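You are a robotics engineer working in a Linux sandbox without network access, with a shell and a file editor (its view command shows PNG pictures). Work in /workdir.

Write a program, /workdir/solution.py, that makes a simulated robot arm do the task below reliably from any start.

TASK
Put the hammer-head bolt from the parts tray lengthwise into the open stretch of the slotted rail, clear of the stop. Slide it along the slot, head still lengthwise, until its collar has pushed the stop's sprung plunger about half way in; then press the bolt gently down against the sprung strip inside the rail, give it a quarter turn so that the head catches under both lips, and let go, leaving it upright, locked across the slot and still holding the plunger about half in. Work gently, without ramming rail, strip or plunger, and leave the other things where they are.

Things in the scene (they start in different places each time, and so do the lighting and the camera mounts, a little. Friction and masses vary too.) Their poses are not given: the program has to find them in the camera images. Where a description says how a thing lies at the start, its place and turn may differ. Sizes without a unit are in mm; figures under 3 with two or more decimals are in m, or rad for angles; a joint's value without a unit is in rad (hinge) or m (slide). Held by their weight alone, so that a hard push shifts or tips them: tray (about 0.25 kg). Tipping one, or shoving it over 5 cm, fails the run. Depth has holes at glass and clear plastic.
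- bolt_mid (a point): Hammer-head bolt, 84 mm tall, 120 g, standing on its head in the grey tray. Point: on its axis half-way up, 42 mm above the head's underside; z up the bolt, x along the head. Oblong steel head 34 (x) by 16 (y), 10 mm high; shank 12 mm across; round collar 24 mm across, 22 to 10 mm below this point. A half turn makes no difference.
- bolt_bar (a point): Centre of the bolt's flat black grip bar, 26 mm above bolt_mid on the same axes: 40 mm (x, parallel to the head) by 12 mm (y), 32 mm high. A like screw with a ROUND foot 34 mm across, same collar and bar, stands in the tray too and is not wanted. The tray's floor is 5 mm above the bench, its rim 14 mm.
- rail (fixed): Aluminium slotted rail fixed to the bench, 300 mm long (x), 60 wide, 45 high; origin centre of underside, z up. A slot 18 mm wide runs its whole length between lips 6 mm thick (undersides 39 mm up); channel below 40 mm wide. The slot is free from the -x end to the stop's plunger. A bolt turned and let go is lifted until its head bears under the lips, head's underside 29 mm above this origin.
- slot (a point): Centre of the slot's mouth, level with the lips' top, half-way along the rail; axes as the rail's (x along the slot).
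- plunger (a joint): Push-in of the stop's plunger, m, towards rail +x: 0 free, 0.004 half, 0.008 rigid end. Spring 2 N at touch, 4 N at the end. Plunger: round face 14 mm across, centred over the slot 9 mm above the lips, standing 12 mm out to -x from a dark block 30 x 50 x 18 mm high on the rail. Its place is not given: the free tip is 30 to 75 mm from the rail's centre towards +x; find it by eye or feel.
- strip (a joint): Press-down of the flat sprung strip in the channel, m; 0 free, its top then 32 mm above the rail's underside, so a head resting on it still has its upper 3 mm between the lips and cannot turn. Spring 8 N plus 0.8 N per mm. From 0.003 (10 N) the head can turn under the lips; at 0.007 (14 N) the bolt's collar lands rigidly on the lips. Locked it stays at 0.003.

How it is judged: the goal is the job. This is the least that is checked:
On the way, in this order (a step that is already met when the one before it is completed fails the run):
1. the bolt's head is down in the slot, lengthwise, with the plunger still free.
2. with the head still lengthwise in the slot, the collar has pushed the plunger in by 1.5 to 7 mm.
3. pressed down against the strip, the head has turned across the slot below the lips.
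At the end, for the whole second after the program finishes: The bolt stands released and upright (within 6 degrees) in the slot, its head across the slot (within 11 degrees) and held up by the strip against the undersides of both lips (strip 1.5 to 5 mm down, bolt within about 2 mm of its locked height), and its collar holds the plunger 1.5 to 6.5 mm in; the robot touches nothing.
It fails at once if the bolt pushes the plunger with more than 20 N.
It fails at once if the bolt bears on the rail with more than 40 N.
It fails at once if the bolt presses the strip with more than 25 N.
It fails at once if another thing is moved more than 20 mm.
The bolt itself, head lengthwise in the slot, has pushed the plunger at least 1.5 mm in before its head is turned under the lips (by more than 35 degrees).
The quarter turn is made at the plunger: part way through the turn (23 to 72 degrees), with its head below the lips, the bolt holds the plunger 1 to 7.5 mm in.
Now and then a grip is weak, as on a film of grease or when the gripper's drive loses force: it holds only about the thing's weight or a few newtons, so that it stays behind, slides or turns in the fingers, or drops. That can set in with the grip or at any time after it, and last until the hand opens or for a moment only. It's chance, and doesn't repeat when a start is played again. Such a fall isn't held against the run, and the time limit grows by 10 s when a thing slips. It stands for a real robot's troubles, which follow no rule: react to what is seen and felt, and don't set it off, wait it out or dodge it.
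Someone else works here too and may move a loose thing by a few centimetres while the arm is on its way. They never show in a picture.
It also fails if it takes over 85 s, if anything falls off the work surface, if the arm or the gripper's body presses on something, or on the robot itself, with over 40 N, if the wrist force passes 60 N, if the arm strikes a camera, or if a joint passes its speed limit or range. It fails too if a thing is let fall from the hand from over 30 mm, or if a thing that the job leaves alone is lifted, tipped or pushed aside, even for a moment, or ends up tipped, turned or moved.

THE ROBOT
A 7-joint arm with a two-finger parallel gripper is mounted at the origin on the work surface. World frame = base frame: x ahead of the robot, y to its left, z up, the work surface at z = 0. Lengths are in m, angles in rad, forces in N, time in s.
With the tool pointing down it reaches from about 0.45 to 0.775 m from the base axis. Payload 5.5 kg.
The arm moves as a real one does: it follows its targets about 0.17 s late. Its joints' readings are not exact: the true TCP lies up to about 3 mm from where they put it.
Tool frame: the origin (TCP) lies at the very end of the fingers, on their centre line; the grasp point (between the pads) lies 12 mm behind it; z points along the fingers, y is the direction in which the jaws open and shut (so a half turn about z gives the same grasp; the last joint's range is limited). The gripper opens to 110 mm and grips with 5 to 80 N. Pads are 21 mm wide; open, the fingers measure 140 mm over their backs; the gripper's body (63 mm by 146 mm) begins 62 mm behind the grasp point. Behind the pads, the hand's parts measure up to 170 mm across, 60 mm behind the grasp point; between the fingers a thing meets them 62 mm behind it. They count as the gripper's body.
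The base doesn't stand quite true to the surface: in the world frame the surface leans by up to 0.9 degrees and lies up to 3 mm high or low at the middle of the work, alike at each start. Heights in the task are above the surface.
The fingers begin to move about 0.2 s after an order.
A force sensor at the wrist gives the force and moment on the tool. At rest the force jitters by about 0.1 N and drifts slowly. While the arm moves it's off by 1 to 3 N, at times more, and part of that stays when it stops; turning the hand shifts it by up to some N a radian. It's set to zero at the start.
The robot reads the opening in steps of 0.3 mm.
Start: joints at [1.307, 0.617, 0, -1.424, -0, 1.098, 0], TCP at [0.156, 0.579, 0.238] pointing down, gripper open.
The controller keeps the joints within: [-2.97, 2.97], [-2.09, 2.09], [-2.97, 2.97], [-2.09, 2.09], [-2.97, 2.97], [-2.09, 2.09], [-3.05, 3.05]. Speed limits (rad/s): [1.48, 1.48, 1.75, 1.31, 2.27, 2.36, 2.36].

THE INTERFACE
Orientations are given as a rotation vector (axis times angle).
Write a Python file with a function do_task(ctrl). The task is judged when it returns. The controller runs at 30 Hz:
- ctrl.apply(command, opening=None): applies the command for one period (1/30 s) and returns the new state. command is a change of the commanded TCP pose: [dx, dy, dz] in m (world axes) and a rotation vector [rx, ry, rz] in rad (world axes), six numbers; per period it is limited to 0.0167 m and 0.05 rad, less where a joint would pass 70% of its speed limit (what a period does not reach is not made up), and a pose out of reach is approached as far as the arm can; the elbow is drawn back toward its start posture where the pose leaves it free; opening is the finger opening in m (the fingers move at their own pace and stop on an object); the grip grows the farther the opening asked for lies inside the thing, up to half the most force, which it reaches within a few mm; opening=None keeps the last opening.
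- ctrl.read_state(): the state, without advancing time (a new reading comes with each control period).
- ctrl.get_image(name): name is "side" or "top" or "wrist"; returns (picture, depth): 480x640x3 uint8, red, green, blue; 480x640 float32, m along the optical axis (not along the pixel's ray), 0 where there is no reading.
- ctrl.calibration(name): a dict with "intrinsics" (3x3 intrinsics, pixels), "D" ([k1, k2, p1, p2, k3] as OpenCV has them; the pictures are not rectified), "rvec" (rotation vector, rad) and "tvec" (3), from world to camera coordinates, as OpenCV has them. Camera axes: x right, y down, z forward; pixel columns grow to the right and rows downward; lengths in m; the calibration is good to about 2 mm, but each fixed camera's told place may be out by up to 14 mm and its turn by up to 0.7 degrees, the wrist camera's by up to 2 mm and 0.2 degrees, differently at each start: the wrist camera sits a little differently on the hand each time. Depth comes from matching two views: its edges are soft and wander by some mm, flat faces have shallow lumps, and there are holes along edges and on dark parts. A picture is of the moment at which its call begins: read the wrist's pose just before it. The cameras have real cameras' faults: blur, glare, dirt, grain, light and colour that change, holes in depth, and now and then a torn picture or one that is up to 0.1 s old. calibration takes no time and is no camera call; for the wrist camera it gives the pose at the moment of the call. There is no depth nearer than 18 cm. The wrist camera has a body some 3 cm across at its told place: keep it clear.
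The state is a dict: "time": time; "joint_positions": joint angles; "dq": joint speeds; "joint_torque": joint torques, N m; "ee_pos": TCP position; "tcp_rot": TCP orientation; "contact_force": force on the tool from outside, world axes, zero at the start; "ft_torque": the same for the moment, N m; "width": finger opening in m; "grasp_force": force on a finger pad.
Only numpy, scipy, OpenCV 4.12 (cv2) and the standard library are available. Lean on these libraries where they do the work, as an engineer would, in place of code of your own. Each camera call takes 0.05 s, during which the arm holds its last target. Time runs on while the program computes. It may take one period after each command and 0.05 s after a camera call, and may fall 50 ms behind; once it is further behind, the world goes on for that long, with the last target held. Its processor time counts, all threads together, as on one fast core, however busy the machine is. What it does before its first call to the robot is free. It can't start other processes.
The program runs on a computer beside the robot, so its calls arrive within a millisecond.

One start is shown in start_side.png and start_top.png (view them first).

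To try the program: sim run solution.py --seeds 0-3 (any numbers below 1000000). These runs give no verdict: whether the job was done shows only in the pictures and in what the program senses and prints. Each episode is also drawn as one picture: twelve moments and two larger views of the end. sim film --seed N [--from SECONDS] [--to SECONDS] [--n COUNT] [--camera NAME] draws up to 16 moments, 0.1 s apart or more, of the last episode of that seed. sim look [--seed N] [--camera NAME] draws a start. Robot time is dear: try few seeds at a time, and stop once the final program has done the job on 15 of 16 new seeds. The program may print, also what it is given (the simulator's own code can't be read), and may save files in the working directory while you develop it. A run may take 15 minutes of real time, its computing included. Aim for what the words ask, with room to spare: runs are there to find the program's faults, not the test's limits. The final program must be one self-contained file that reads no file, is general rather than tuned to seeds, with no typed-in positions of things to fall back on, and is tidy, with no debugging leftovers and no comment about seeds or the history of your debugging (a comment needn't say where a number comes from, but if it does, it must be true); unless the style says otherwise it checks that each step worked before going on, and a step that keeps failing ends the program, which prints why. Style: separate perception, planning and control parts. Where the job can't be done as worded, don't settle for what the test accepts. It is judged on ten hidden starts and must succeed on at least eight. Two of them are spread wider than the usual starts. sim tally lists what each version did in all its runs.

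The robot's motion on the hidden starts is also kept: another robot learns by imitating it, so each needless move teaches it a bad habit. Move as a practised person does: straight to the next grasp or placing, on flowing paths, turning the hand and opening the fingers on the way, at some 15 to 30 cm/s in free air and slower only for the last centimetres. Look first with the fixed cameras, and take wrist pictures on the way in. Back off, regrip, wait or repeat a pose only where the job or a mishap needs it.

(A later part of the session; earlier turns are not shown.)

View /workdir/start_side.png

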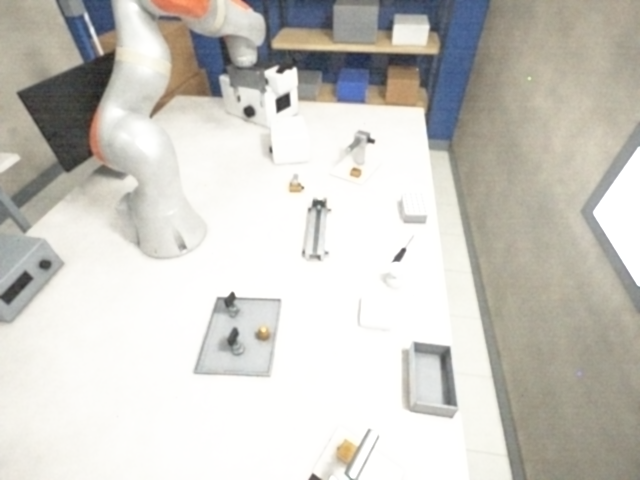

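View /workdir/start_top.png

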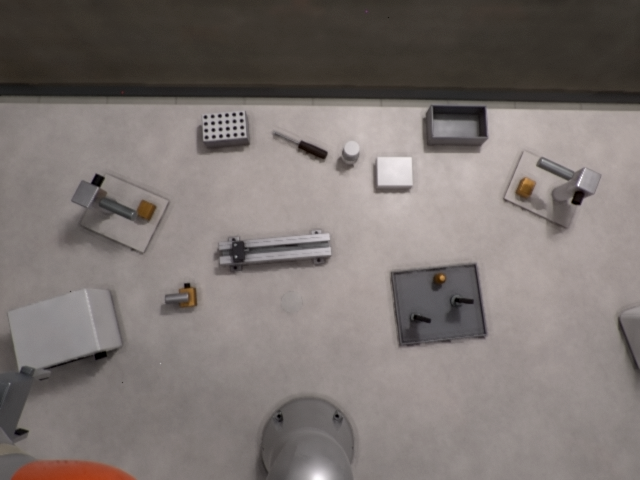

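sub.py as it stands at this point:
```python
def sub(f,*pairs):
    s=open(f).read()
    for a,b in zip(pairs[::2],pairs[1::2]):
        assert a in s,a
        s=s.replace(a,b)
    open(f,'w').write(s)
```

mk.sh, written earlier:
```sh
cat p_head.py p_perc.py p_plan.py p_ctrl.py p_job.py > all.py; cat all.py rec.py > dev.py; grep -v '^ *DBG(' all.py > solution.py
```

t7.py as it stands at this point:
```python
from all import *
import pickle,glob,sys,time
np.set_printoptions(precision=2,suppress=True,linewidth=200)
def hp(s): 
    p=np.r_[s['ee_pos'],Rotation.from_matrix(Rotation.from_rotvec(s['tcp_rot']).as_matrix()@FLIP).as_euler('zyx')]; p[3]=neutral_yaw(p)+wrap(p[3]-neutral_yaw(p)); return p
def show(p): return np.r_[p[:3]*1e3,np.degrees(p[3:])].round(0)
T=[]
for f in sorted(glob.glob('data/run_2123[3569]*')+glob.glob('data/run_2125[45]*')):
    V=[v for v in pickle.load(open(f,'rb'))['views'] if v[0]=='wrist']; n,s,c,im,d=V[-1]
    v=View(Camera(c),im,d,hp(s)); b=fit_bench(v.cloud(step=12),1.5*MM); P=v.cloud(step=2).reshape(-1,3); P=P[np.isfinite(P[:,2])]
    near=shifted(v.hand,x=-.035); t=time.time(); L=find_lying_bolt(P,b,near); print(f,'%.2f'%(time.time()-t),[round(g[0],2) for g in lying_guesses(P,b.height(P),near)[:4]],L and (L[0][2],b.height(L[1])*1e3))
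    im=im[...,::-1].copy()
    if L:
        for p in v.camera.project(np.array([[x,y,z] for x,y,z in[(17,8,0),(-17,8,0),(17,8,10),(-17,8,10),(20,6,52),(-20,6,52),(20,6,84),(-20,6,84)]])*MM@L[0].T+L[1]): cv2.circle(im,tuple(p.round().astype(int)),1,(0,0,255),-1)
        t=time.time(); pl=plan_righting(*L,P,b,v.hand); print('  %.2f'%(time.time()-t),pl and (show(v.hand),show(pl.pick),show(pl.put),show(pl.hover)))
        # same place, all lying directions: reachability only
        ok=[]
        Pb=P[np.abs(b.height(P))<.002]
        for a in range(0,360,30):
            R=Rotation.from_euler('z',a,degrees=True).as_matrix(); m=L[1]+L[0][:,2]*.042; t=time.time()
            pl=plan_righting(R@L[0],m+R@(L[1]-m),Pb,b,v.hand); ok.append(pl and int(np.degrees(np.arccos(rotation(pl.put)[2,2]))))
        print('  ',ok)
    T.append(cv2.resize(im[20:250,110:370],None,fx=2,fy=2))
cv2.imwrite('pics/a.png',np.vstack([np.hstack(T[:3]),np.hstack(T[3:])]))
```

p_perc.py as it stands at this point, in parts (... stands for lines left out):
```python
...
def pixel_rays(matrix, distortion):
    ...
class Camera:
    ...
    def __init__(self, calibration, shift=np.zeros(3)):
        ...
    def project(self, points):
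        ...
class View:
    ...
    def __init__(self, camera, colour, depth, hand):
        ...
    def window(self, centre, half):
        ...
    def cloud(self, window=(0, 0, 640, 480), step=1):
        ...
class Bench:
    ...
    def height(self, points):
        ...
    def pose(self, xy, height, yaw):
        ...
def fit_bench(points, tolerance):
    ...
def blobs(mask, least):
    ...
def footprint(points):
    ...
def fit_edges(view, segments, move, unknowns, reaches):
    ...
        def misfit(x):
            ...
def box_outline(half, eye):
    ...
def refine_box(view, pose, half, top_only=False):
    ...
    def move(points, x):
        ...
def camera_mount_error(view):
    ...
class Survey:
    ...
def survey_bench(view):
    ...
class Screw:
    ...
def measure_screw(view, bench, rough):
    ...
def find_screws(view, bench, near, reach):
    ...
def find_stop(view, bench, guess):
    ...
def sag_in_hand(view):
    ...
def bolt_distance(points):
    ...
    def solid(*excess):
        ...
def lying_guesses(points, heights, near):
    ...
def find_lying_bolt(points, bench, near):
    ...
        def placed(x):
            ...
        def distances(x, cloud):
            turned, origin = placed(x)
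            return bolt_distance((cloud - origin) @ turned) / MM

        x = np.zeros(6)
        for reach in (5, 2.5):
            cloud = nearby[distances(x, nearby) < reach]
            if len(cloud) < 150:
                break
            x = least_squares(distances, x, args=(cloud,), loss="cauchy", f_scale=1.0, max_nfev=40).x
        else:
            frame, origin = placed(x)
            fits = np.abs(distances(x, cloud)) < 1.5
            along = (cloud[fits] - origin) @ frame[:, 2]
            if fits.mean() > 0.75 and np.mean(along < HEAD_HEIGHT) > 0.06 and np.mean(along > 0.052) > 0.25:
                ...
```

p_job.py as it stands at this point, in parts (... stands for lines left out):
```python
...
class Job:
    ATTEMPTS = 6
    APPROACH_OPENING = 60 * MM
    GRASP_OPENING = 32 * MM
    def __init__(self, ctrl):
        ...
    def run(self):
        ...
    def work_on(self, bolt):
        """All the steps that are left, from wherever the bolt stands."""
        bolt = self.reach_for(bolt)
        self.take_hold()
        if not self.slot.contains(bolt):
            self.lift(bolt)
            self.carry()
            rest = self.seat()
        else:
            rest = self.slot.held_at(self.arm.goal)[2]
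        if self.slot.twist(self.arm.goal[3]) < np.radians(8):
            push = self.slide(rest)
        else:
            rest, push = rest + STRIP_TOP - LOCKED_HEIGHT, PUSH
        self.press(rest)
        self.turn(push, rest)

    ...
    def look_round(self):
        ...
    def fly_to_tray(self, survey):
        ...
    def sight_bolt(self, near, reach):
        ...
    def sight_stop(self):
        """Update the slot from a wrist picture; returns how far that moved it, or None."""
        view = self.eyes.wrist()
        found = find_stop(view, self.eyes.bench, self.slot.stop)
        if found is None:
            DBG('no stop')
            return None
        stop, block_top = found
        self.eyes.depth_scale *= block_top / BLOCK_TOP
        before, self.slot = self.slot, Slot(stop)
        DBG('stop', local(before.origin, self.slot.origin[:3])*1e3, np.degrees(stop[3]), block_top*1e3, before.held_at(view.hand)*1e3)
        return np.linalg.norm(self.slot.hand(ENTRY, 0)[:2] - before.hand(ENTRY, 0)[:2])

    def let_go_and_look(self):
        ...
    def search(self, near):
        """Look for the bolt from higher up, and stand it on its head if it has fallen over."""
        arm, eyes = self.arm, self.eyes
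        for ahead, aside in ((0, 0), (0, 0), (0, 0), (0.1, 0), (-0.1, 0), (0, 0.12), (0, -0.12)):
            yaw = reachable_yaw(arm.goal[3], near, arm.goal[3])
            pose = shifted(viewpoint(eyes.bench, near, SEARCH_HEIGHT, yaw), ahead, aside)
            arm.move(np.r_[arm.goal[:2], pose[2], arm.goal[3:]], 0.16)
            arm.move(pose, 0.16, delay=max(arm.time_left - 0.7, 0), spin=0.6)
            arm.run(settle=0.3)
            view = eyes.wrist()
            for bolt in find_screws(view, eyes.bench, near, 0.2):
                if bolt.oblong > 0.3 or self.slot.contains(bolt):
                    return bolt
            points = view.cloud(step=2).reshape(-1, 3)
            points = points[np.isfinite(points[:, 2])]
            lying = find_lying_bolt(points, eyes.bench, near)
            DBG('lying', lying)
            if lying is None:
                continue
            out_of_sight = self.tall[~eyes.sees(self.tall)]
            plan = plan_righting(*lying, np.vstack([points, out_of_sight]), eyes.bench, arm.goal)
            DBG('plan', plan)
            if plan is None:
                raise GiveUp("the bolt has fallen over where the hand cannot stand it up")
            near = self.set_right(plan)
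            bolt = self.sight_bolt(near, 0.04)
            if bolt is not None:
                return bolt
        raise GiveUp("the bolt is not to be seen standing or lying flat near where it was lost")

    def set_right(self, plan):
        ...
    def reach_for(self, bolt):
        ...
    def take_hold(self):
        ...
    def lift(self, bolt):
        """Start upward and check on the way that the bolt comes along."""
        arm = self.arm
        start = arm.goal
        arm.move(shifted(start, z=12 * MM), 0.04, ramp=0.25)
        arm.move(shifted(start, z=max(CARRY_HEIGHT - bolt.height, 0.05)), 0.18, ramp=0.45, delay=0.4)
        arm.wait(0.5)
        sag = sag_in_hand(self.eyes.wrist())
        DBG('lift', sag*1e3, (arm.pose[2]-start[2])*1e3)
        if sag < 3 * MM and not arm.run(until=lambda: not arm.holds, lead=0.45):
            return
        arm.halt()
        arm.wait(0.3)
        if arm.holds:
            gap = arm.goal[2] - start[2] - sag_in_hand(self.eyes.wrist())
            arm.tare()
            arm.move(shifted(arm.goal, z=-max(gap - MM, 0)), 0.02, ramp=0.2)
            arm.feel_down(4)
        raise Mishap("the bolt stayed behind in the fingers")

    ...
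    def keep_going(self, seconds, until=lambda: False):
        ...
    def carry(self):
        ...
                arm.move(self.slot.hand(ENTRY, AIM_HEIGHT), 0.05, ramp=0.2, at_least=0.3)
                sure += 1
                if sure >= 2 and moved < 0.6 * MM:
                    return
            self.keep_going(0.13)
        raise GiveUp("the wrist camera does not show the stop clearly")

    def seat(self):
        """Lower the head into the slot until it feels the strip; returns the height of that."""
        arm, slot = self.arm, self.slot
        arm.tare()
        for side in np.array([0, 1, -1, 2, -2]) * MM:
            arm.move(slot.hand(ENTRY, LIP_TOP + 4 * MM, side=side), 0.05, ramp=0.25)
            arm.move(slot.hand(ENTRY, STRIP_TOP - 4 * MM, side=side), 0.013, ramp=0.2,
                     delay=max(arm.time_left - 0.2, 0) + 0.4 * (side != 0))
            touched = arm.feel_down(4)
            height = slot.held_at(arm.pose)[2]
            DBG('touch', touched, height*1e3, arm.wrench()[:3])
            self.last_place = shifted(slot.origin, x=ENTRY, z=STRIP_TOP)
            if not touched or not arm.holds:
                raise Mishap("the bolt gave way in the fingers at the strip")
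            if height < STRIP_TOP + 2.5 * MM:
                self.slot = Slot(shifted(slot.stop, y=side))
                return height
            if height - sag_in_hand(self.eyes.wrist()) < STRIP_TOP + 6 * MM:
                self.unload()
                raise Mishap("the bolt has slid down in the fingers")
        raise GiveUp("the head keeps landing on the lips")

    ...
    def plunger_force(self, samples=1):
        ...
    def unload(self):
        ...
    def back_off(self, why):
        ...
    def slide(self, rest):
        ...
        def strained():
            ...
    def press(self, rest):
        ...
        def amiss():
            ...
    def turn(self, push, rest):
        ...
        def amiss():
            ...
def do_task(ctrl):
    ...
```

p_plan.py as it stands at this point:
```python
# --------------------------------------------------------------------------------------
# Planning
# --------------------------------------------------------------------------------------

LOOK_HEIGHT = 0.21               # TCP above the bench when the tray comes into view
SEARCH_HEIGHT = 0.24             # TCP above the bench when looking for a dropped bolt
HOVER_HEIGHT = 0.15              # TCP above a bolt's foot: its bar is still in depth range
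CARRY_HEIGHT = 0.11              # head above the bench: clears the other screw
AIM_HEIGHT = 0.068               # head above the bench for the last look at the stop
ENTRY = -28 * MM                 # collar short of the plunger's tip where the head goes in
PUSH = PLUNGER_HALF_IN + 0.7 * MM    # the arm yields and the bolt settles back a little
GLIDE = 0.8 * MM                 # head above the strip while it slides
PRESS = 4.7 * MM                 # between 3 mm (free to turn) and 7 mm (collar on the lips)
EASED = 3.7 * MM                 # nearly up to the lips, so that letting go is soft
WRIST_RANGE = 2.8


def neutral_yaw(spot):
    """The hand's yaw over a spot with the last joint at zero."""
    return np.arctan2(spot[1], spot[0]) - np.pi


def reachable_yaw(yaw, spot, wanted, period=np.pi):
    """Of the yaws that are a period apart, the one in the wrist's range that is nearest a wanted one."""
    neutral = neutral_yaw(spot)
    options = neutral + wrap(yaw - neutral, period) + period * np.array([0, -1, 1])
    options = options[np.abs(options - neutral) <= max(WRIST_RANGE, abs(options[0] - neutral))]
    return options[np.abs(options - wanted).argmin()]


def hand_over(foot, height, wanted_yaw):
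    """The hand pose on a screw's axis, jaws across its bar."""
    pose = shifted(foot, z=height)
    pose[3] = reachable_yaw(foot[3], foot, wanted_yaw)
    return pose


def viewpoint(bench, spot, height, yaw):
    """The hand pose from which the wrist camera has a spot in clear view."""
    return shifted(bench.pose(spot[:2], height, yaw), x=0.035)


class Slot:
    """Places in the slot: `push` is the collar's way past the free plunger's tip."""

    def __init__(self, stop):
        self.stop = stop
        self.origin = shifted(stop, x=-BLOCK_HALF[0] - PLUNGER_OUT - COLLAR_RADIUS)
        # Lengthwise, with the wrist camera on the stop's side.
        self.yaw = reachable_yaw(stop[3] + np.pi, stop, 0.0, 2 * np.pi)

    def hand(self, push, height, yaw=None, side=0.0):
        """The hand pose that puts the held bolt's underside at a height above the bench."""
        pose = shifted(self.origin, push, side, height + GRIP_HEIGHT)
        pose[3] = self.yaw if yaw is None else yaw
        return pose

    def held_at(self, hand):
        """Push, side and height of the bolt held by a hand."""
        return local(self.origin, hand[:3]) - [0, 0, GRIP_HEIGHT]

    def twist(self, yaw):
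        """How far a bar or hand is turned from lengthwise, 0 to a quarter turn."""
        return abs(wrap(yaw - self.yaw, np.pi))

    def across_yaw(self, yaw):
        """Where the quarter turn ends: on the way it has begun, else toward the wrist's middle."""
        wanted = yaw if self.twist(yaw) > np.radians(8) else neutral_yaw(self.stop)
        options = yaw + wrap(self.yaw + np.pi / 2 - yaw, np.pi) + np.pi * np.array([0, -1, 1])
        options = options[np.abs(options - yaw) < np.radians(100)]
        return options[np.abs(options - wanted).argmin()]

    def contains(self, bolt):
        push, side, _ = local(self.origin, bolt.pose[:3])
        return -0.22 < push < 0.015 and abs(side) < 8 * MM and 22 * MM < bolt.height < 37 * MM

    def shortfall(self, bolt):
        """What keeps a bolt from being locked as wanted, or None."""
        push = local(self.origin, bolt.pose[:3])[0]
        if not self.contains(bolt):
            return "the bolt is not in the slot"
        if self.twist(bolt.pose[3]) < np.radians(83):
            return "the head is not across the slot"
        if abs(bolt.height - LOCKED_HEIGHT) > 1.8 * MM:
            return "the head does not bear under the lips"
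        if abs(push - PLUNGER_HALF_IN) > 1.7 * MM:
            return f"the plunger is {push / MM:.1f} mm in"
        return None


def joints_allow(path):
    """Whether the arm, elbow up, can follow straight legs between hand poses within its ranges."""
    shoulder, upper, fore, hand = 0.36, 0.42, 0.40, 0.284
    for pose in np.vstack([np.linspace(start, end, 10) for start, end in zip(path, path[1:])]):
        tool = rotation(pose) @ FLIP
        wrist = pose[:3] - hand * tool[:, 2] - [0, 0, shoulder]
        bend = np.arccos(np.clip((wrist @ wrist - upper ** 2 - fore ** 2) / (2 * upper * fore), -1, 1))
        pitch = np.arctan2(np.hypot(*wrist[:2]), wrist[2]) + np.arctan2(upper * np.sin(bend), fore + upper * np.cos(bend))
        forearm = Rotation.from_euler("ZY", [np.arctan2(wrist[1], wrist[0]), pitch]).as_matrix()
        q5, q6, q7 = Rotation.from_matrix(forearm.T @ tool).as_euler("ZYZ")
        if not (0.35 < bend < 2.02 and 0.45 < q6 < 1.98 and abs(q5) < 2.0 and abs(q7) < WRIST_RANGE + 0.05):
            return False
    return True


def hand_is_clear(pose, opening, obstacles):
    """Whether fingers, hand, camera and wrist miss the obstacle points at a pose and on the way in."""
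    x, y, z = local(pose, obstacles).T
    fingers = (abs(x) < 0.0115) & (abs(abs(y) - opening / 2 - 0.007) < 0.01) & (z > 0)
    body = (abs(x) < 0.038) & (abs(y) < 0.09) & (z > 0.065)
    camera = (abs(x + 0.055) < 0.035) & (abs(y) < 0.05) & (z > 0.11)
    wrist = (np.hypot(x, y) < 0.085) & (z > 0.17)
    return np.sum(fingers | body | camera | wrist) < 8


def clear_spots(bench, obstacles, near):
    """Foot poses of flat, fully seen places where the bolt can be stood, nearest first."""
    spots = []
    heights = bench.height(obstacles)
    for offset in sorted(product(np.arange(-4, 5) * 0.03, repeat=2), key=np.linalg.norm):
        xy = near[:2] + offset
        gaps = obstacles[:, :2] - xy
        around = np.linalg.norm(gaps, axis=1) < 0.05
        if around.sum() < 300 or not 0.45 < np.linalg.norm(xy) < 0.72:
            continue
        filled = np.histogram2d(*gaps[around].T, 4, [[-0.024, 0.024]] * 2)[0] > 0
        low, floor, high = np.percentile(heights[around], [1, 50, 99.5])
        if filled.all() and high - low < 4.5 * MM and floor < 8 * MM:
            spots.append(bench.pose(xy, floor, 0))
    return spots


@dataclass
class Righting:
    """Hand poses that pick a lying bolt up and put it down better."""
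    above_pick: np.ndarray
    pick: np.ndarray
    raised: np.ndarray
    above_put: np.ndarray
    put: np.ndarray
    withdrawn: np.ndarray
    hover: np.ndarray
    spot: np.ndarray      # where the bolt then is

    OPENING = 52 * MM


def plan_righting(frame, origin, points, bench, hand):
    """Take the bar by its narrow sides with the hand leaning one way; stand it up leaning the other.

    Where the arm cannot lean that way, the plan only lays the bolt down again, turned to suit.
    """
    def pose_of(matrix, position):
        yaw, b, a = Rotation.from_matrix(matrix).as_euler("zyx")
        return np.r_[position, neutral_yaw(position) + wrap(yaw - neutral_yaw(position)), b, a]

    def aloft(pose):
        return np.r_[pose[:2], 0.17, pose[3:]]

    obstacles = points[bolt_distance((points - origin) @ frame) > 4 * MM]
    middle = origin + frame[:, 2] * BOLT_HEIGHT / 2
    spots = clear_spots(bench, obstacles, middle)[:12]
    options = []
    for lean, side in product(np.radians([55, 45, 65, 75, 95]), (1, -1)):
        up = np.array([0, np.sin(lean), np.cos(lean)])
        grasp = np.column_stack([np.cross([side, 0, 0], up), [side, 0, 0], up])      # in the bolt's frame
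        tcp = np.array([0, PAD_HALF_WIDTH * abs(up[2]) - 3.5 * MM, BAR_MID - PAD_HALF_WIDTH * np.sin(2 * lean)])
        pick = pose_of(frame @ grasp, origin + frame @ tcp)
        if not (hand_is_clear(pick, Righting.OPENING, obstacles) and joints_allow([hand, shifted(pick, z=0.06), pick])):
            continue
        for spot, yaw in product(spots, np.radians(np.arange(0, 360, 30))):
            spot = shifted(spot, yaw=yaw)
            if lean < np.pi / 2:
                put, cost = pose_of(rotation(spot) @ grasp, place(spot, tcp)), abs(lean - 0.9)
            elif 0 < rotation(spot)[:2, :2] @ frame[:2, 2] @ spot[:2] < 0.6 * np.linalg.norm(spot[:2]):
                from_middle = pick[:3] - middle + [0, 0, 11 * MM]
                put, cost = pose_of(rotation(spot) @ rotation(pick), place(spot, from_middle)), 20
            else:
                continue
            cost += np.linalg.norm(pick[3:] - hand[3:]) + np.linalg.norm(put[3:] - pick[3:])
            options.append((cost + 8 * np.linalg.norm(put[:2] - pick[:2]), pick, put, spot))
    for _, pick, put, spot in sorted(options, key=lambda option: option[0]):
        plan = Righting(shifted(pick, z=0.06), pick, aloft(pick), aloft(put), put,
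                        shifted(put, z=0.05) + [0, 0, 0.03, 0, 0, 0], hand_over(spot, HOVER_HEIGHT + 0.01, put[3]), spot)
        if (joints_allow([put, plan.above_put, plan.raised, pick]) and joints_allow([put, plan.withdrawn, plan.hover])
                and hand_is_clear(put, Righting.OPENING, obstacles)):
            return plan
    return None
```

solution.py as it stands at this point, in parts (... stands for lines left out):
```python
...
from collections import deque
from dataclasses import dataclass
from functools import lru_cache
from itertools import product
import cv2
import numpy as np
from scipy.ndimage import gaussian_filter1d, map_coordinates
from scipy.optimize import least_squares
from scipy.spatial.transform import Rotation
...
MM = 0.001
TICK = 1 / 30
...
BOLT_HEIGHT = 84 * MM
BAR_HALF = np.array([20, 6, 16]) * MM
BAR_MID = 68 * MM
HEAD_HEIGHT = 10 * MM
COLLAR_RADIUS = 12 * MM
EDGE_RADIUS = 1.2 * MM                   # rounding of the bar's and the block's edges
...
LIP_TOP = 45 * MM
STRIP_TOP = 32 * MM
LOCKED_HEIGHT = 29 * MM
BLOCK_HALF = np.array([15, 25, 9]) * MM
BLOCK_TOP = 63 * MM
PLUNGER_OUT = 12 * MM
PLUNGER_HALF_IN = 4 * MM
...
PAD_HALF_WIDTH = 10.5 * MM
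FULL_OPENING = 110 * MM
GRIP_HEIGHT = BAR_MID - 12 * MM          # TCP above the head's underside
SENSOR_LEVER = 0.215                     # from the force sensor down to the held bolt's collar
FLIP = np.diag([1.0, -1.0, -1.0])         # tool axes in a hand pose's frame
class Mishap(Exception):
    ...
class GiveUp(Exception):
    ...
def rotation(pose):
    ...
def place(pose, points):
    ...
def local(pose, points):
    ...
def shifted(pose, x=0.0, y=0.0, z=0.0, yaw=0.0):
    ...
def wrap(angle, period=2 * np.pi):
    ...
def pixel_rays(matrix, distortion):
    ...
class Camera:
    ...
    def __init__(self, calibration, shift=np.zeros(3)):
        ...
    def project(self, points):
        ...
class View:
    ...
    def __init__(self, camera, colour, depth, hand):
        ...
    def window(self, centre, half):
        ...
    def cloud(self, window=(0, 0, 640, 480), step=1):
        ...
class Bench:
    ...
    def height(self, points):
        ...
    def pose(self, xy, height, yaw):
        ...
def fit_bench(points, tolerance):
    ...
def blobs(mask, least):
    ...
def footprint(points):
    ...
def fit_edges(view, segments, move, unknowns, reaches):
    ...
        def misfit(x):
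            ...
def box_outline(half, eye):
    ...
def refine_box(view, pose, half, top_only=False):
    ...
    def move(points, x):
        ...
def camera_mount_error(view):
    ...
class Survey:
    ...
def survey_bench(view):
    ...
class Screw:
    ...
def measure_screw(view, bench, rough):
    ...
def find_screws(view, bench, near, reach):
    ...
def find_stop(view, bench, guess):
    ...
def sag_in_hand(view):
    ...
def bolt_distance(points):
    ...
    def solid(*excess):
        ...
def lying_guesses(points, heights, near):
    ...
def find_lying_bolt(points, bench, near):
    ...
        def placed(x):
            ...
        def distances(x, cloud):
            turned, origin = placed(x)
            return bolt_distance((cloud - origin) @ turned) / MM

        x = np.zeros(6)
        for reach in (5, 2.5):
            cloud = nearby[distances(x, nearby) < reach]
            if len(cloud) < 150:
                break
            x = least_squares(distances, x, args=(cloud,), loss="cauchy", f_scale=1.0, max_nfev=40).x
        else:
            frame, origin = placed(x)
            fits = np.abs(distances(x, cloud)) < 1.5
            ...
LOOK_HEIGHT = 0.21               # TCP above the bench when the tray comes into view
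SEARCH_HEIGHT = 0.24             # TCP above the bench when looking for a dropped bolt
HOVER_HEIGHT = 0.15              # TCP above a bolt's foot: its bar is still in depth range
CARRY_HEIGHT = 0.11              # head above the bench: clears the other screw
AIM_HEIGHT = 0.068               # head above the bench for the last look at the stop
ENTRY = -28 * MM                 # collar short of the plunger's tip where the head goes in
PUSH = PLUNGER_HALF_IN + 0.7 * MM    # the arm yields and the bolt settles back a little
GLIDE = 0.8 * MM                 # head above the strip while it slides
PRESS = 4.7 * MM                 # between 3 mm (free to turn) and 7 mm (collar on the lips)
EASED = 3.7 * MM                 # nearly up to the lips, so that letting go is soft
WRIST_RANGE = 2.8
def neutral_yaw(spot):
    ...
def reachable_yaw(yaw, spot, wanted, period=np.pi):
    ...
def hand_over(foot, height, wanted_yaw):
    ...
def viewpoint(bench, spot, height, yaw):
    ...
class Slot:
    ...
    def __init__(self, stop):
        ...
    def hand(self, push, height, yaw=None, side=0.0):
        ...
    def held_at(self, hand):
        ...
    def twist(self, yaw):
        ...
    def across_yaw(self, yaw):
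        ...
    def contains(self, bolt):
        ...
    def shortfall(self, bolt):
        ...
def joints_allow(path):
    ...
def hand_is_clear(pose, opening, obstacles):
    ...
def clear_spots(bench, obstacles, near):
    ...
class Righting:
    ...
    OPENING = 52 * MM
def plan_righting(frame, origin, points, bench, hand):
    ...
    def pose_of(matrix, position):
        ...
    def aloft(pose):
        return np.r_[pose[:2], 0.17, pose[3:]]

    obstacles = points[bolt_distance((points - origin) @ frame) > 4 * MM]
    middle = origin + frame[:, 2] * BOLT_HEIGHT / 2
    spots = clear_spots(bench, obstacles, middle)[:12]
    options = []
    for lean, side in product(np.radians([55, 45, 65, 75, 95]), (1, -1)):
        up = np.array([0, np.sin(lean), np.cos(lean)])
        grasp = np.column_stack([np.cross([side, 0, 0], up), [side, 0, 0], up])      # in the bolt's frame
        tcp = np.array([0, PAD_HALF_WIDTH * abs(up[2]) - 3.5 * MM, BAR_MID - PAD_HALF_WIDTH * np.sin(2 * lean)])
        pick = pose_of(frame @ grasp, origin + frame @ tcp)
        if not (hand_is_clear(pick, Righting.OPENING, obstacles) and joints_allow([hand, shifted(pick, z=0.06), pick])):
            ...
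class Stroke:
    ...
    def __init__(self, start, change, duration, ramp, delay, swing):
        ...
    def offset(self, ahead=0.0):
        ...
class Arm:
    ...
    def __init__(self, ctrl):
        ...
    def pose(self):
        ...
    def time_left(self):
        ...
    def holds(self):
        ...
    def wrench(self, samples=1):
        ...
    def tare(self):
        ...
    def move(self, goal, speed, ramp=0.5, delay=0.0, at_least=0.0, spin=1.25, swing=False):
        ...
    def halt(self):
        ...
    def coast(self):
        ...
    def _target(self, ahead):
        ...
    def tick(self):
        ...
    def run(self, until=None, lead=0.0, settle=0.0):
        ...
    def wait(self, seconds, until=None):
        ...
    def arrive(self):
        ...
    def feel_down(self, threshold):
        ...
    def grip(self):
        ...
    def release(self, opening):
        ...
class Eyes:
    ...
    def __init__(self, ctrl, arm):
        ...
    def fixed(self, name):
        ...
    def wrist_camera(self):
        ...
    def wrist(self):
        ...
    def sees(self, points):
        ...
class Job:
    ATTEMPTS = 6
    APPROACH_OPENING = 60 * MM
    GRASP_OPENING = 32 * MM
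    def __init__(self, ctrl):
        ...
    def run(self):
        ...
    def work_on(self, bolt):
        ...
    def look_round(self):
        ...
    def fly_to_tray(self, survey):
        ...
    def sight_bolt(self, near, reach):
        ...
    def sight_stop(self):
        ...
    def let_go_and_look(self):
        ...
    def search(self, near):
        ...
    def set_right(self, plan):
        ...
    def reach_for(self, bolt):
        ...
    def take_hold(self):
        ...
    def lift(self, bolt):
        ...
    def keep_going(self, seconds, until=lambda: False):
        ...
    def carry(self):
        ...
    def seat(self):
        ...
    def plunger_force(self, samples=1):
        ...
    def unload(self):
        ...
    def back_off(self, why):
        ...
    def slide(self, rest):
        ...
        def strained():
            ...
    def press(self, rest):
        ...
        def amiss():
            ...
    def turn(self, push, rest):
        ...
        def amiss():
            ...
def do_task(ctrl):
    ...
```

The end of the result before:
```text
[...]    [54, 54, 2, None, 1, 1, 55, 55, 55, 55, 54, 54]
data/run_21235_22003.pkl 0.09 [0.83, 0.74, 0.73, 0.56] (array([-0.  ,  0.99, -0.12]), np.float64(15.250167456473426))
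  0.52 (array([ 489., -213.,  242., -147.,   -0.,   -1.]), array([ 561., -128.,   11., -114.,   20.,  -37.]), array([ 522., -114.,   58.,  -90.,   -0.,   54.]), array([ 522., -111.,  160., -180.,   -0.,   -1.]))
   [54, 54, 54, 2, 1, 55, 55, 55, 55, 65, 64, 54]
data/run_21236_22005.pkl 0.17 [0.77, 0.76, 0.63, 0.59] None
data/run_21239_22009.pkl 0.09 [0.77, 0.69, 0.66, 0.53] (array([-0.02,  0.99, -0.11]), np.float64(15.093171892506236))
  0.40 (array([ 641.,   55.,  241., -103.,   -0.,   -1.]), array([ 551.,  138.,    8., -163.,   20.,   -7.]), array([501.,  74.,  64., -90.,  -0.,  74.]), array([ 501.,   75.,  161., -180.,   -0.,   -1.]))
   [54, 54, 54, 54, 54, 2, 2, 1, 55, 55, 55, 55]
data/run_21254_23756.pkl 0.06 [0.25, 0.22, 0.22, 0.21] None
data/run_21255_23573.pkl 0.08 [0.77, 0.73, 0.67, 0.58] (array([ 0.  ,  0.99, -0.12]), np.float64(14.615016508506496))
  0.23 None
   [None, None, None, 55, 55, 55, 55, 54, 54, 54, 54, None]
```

```bash
cd /workdir; sed -e 's/^            fits = np.abs(distances(x, cloud)) < 1.5/&; al=(cloud[fits]-origin)@frame[:,2]; print("fit",x,fits.mean(),np.mean(al<.01),np.mean(al>.052),len(cloud))/' -e 's/^        if not (hand_is_clear(pick/        print(lean.round(2),side,pick,hand_is_clear(pick,.052,obstacles),joints_allow([hand,shifted(pick,z=.06),pick]),len(spots))\n&/' all.py > alld.py; sed -e 's/from all /from alld /' -e "s/glob.glob('data.run_2123.3569.\*')+glob.glob('data.run_2125.45.\*')/glob.glob('data\/run_21236*')+glob.glob('data\/run_21255*')/" -e 's/range(0,360,30)/()/' -e '$d' t7.py > t8.py; python3 t8.py
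```

```text
fit [ 1.32 -0.26 -1.18  2.74  2.19  1.03] 0.7370820668693009 0.11958762886597939 0.488659793814433 658
fit [-0.68 -0.26 -1.2   2.59  2.37 -3.33] 0.6474164133738601 0.10328638497652583 0.5023474178403756 658
fit [ 1.32 -0.26 -1.18  2.88  2.01  5.39] 0.6413373860182371 0.12796208530805686 0.5521327014218009 658
fit [-0.68 -0.26 -1.2   2.43  2.54 -7.69] 0.5334346504559271 0.10826210826210826 0.5441595441595442 658
data/run_21236_22005.pkl 0.14 [0.77, 0.76, 0.63, 0.59] None
fit [-0.62 -0.9  -1.91 -0.19 -0.19 -0.89] 0.8928 0.2007168458781362 0.5053763440860215 625
data/run_21255_23573.pkl 0.08 [0.77, 0.73, 0.67, 0.58] (array([ 0.  ,  0.99, -0.12]), np.float64(14.615016508506496))
0.96 1 [ 0.49 -0.06  0.01 -3.68 -0.65 -0.35] True False 12
0.96 -1 [ 0.49 -0.06  0.01 -0.54 -0.65 -0.35] True False 12
0.79 1 [ 0.49 -0.06  0.01 -3.76 -0.8  -0.48] True False 12
0.79 -1 [ 0.49 -0.06  0.01 -0.62 -0.8  -0.48] True False 12
1.13 1 [ 0.49 -0.06  0.01 -3.62 -0.5  -0.25] True False 12
1.13 -1 [ 0.49 -0.06  0.01 -0.48 -0.5  -0.25] True False 12
1.31 1 [ 0.48 -0.06  0.01 -3.59 -0.34 -0.16] True False 12
1.31 -1 [ 0.48 -0.06  0.01 -0.45 -0.34 -0.16] True False 12
1.66 1 [ 0.48 -0.06  0.01 -3.56 -0.03 -0.01] True False 12
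1.66 -1 [ 0.48 -0.06  0.01 -0.42 -0.03 -0.01] True False 12
  0.28 None
   []
```

```bash
cd /workdir; sed -i 's/0.45 < q6/0.25 < q6/' p_plan.py; sed -i 's/fits.mean() > 0.75/fits.mean() > 0.65/' p_perc.py; sh mk.sh; OMP_NUM_THREADS=1 python3 t7.py | grep '^   \[\|None$'; sed -i '/^def _search/,$d' exp.py; sed -i "s/^        DBG('lying', lying)/XX/; s/DBG('plan', plan)/DBG('plan', plan and (plan.pick, plan.put))/" p_job.py; sh mk.sh; cat all.py exp.py rec.py > dev2.py; sim run dev2.py --seeds 13-16 | grep -v -e tray -e ' stop '
```

```text
   [54, 54, 2, 2, 1, 75, 55, 55, 55, 55, 54, 54]
   [54, 54, 54, 2, 1, 55, 55, 55, 55, 65, 64, 54]
  0.17 None
   [64, 54, 54, 54, 6, 6, 55, 55, 55, 65, 74, 74]
   [54, 54, 54, 54, 54, 2, 2, 75, 55, 55, 55, 55]
data/run_21254_23756.pkl 0.04 [0.25, 0.22, 0.22, 0.21] None
   [2, 1, 1, 55, 55, 55, 55, 54, 54, 54, 54, 2]
seed 13: ran (12.63 s, 0.18 s of it while the program computed)
  peaks (forces smoothed over 0.04 s; joint_speed as a share of its limit): {'wrist_N': 3.31, 'joint_speed': 0.33}
  printed:
    4.25 sight [(([ 520.6, -327.6,    6.9,  173.5]), 0.87, 84.0)]
    5.07 sight [(([ 520.2, -327.8,    6.8,  173.3]), 0.78, 84.2)]
    drop after 2.2
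    6.98 lift 0.1 8.45
    11.10 lying (([[-0.87,  0.14,  0.46],
           [ 0.47,  0.01,  0.88],
           [ 0.12,  0.99, -0.07]]), ([ 0.63, -0.03,  0.01]))
    11.15 plan None
    Stopped: the bolt has fallen over where the hand cannot stand it up.
    /workdir/data/run_21458_28196.pkl
seed 14: ran (43.43 s, 0.2 s of it while the program computed)
  peaks (forces smoothed over 0.04 s; joint_speed as a share of its limit): {'wrist_N': 10.8, 'joint_speed': 0.41}
  printed:
    4.08 sight [(([ 411.7, -285.4,    5.8,  159.7]), 0.94, 84.2)]
    4.90 sight [(([ 411.1, -285.3,    5.7,  159.5]), 0.78, 84.1)]
    drop after 1.7
    6.82 lift -0.15 8.46
    10.43 lying (([[-0.82,  0.06,  0.57],
           [ 0.57,  0.09,  0.82],
           [-0.  ,  0.99, -0.11]]), ([ 0.5 , -0.16,  0.02]))
    10.48 plan (([ 0.54, -0.11,  0.01, -2.14,  0.21, -0.31]), ([ 0.53, -0.07,  0.06, -1.57, -0.  ,  1.3 ]))
    15.42 lying grip 0.04 [ 0.07 -0.55 -0.04 -0.    0.04 -0.02] [-0.01  0.    0.01  0.01  0.03 -0.01]
    22.62 stood [ 0.92 -0.91  7.22  1.4   0.02 -0.13] [-0.01 -0.   -0.77 -0.02 -0.    0.05] [-0.84  1.37  0.45 -1.24  0.56  1.45 -2.45]
    27.95 sight [(([530. , -70.9,   0.2, 179.9]), 0.64, 84.1)]
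    27.9 s: the bolt fell from the fingers; taking the bolt again
    28.63 sight [(([529.7, -71. ,   0.2, 181.7]), 0.86, 84.2)]
    30.55 lift -0.19 8.46
    35.45 touch True 32.33 [-0.85 -0.01  8.16]
    37.05 plunger True 0.34
    37.52 pushed 3.07 [-2.66 -0.57  0.48 -0.03  0.66 -0.01]
    38.52 pressed False [-2.93  1.41 11.69  0.5   0.67 -0.01]
    40.72 turned False 89.78 [-2.56 -0.1  10.08  0.01  0.67  0.02]
    42.08 sight [(([630.2,  95.3,  28.8,  11.6]), 0.83, 83.9)]
    42.08 FINAL [ 4.59 -0.54 30.1 ] 28.67 89.0
    Done: the bolt is locked across the slot and holds the plunger about half in.
    /workdir/data/run_21485_28199.pkl
seed 15: ran (46.92 s, 0.32 s of it while the program computed)
  peaks (forces smoothed over 0.04 s; joint_speed as a share of its limit): {'wrist_N': 11.37, 'joint_speed': 0.65}
  printed:
    5.08 sight [(([ 502.9, -269.3,    6.4,   23.2]), 0.79, 83.8)]
    5.90 sight [(([ 504.1, -268.4,    6.5,   23.3]), 0.65, 83.8)]
    drop after 2.7
    7.82 lift 0.04 8.46
    12.02 sight []
    12.17 sight []
    12.32 sight []
    13.50 lying (([[-0.27,  0.09,  0.96],
           [ 0.96,  0.05,  0.27],
           [-0.02,  0.99, -0.1 ]]), ([0.49, 0.12, 0.01]))
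    13.55 plan (([ 0.55,  0.14,  0.01, -2.85,  0.35, -0.13]), ([ 0.47,  0.07,  0.06, -1.42,  0.5 ,  1.26]))
    19.07 lying grip 0.04 [ 0.22  0.16  0.22 -0.02  0.01  0.01] [-0.   -0.01  0.    0.    0.01 -0.01]
    26.80 stood [-0.09 -1.09  7.72  1.19  0.66  0.09] [-0.03 -0.   -1.38 -0.06  0.12  0.21] [-0.5   1.36  0.41 -1.23  0.43  1.59 -2.51]
    31.77 sight [(([472.3,  70.2,  -0.5,  29.4]), 0.59, 84.1)]
    31.8 s: the bolt fell from the fingers; taking the bolt again
    32.45 sight [(([472.2,  70.4,  -2.6,  29.3]), 0.72, 84.0)]
    34.37 lift -1.91 8.47
    38.90 touch True 29.75 [-0.96  0.72  7.79]
    40.50 plunger True 0.28
    40.97 pushed 3.01 [-2.83 -0.43  0.63 -0.02  0.65  0.01]
    41.97 pressed False [-3.67  1.87 11.64  0.47  0.87  0.01]
    44.17 turned False 89.78 [-4.65 -1.12  9.87  0.2   0.71  0.07]
    45.57 sight [(([656.2, 123.3,  28.4, 167.3]), 0.4, 84.1)]
    45.57 FINAL [ 4.36 -0.25 28.9 ] 28.87 89.94
    Done: the bolt is locked across the slot and holds the plunger about half in.
    /workdir/data/run_21488_28203.pkl
seed 16: ran (61.44 s, 0.51 s of it while the program computed)
  peaks (forces smoothed over 0.04 s; joint_speed as a share of its limit): {'wrist_N': 21.8, 'joint_speed': 0.44}
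  printed:
    4.28 sight [(([ 396.3, -286.2,    6.3,   11.7]), 0.0, 83.9)]
    5.10 sight [(([ 396.2, -286.1,    6.2,   11.9]), 0.71, 84.1)]
    drop after 2.2
    7.02 lift 0.17 8.47
    11.10 lying (([[-0.98, -0.03, -0.21],
           [-0.21,  0.11,  0.97],
           [-0.  ,  0.99, -0.12]]), ([ 0.55, -0.06,  0.02]))
    11.15 plan (([ 0.53,  0.01,  0.01, -1.36, -0.01, -0.03]), ([ 0.52, -0.02,  0.01, -1.89,  0.  , -0.04]))
    16.09 lying grip 0.04 [-0.81  0.16  0.17  0.    0.05 -0.01] [-0.01  0.    0.   -0.01  0.04  0.01]
    21.86 stood [-1.61 -0.22  7.17 -0.14  0.29  0.02] [-0.03 -0.   -0.45 -0.    0.08  0.01] [ 0.02  0.86 -0.05 -1.75 -0.01  0.53 -1.27]
    26.19 sight []
    27.57 lying (([[-0.95,  0.02,  0.3 ],
           [ 0.3 ,  0.11,  0.95],
           [-0.01,  0.99, -0.11]]), ([ 0.5 , -0.09,  0.02]))
    27.62 plan (([ 0.52, -0.03,  0.01, -1.86,  0.1 , -0.36]), ([ 0.48, -0.05,  0.06, -1.57, -0.  ,  1.3 ]))
    33.49 lying grip 0.04 [-0.06 -0.08  0.02 -0.01 -0.03  0.02] [ 0.02 -0.    0.01 -0.   -0.04  0.01]
    40.66 stood [-0.2  -0.31  6.63  1.23 -0.03  0.09] [-0.01 -0.01 -1.12 -0.03  0.01  0.01] [-0.87  1.3   0.42 -1.43  0.59  1.37 -2.55]
    45.99 sight [(([481.6, -49.1,   0.5, 182.8]), 0.64, 84.2)]
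    46.0 s: the bolt fell from the fingers; taking the bolt again
    46.67 sight [(([481.7, -50. ,   0.4,  -0.9]), 0.8, 84.1)]
    48.59 lift 0.13 8.47
    53.33 touch True 31.87 [-1.2  -0.41  5.21]
    54.96 plunger True 0.66
    55.46 pushed 2.93 [-2.39 -0.26  0.77 -0.04  0.63 -0.  ]
    56.46 pressed False [-3.2   2.17 11.51  0.51  0.73  0.  ]
    58.66 turned False 89.78 [-1.92  2.74  9.93  0.24  0.8   0.11]
    60.02 sight [(([620.3,  34.1,  29. , 175.8]), 0.37, 83.8)]
    60.02 FINAL [ 4.24  0.21 28.83] 28.65 89.76
    Done: the bolt is locked across the slot and holds the plunger about half in.
    /workdir/data/run_21496_28202.pkl
seed 13 drawn, picture: /workdir/pics/film_31_13.png
seed 14 drawn, picture: /workdir/pics/film_31_14.png
seed 15 drawn, picture: /workdir/pics/film_31_15.png
seed 16 drawn, picture: /workdir/pics/film_31_16.png
4 run
```

```bash
cd /workdir; python3 - <<'E'
from sub import sub
sub('p_plan.py',"for lean, side in product(np.radians([55, 45, 65, 75, 95]), (1, -1)):","for lean, side, outward in product(np.radians([55, 45, 65, 75, 95]), (1, -1), (0, 11 * MM)):",
"BAR_MID - PAD_HALF_WIDTH * np.sin(2 * lean)])","BAR_MID + outward - PAD_HALF_WIDTH * np.sin(2 * lean)])",
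"abs(lean - 0.9)","3 * abs(lean - 0.9)","cost += np.linalg.norm(pick","cost += 200 * outward + np.linalg.norm(pick","OPENING = 52 * MM","OPENING = 50 * MM")
sub('p_job.py',"            self.lift(bolt)\n            self.carry()\n            rest = self.seat()","            sag = self.lift(bolt)\n            self.carry()\n            rest = self.seat(sag)",
'''that the bolt comes along."""''','''that the bolt comes along; returns how low it hangs."""''',
"lead=0.45):\n            return\n","lead=0.45):\n            return sag\n",
"def seat(self):","def seat(self, sag):","LIP_TOP + 4 * MM, side=side","LIP_TOP + sag + 4 * MM, side=side","STRIP_TOP - 4 * MM, side=side","STRIP_TOP + sag - 4 * MM, side=side",
"if height < STRIP_TOP + 2.5 * MM:","if height - sag < STRIP_TOP + 2.5 * MM:",
'''        return np.linalg.norm(self.slot.hand(ENTRY, 0)[:2] - before.hand(ENTRY, 0)[:2])''','''        return np.linalg.norm((self.slot.hand(ENTRY, 0) - before.hand(ENTRY, 0))[:3] * [1, 1, 0.4])''',
"returns how far that moved it, or None","returns how far that moved it (height counts less), or None")
E
sh mk.sh; OMP_NUM_THREADS=1 python3 t7.py | grep -A2 21236; cat > inj.py <<'E'
_f={}
def _hook(name):
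    orig=getattr(Job,name)
    def w(self,*a):
        _f.setdefault('t',self.arm.state['time']); return orig(self,*a)
    setattr(Job,name,w)
_hook(MODE[0])
def FAULT(s,opening):
    if 't' not in _f or _f.get('over'): return opening
    t=s.log[-1][0]['time']-_f['t']-MODE[1]
    if t<0: return opening
    if opening>.02 and (MODE[0]!='take_hold' or t>.3) or t>MODE[3]: _f['over']=1; return opening
    if opening>.02: return opening
    if 'p' not in _f: _f['p']=1; print('INJECT',MODE,s.log[-1][0]['time'])
    return MODE[2]
E
cat > inj.sh <<'E'
# seed, mode
(cat all.py; echo "MODE=$2"; cat inj.py rec.py) > inj_$1.py; sim run inj_$1.py --seeds $1 | grep -v -e tray -e ' stop ' > out_$1.txt
E
sh inj.sh 20 "('lift',-.1,.01205,99)"; sh inj.sh 21 "('seat',0,.0118,99)"; cat out_20.txt out_21.txt
```

```text
data/run_21236_22005.pkl 0.05 [0.77, 0.76, 0.63, 0.59] (array([ 0.1 ,  0.99, -0.07]), np.float64(13.487767020216582))
  0.42 (array([ 601.,  -84.,  248., -121.,   -0.,    0.]), array([ 654.,   17.,   14., -110.,   21.,  -34.]), array([675., -29.,  60., -90.,  -0.,  54.]), array([ 675.,  -26.,  162., -180.,   -0.,   -1.]))
   [54, 54, 54, 54, 6, 6, 55, 55, 55, 65, 74, 74]
seed 20: ran (24.76 s, 0.06 s of it while the program computed)
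  peaks (forces smoothed over 0.04 s; joint_speed as a share of its limit): {'wrist_N': 11.16, 'joint_speed': 0.37}
  printed:
    4.24 sight [(([ 424.4, -232.2,    5.7,   73.9]), 0.6, 84.0)]
    5.09 sight [(([ 424.5, -231.8,    5.6,   73.6]), 0.74, 84.0)]
    INJECT ('lift', -0.1, 0.01205, 99) 6.5083
    7.01 lift 8.09 8.49
    9.11 sight [(([ 424.4, -231.9,    5.7,   73.6]), 0.61, 84.1)]
    9.11 FINAL [-394.18  127.52   -7.18] 3.9 18.02
    9.1 s: the bolt stayed behind in the fingers; taking the bolt again
    9.59 sight [(([ 424.4, -231.9,    5.6,   73.7]), 0.81, 84.0)]
    11.51 lift -0.0 8.46
    16.84 touch True 31.48 [-1.06 -0.72  8.17]
    18.41 plunger True -0.02
    18.84 pushed 3.07 [-2.22 -0.19  0.55 -0.07  0.66 -0.01]
    19.84 pressed False [-3.22  1.62 11.52  0.4   0.8  -0.  ]
    22.04 turned False 89.78 [-4.13 -4.11  9.96  0.04  0.65 -0.08]
    23.41 sight [(([544.6, 177.9,  28. ,   1.4]), 0.52, 83.7)]
    23.41 FINAL [ 4.19 -0.72 29.15] 28.54 89.65
    Done: the bolt is locked across the slot and holds the plunger about half in.
    /workdir/data/run_21587_32352.pkl
seed 20 drawn, picture: /workdir/pics/film_32_20.png
1 run
seed 21: ran (20.87 s)
  peaks (forces smoothed over 0.04 s; joint_speed as a share of its limit): {'wrist_N': 11.14, 'joint_speed': 0.41}
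  printed:
    4.38 sight [(([ 378. , -297.2,    6.1,   71. ]), 0.6, 84.2)]
    5.20 sight [(([ 377.7, -296.8,    6.1,   71.9]), 0.76, 84.1)]
    7.12 lift 0.05 8.47
    INJECT ('seat', 0, 0.0118, 99) 10.8
    12.88 touch True 31.49 [-0.5  -0.14  7.23]
    14.48 plunger True 0.29
    14.95 pushed 3.03 [-2.61  0.    0.58 -0.05  0.65 -0.  ]
    15.95 pressed False [-3.65  1.05 11.64  0.36  0.75  0.  ]
    18.15 turned False 89.78 [-4.37 -0.16 10.06  0.02  0.64 -0.02]
    19.52 sight [(([694.4,  84.7,  29.3, 168. ]), 0.43, 83.8)]
    19.52 FINAL [ 3.78 -0.51 28.99] 28.65 89.26
    Done: the bolt is locked across the slot and holds the plunger about half in.
    /workdir/data/run_21616_1284.pkl
seed 21 drawn, picture: /workdir/pics/film_33_21.png
1 run
```

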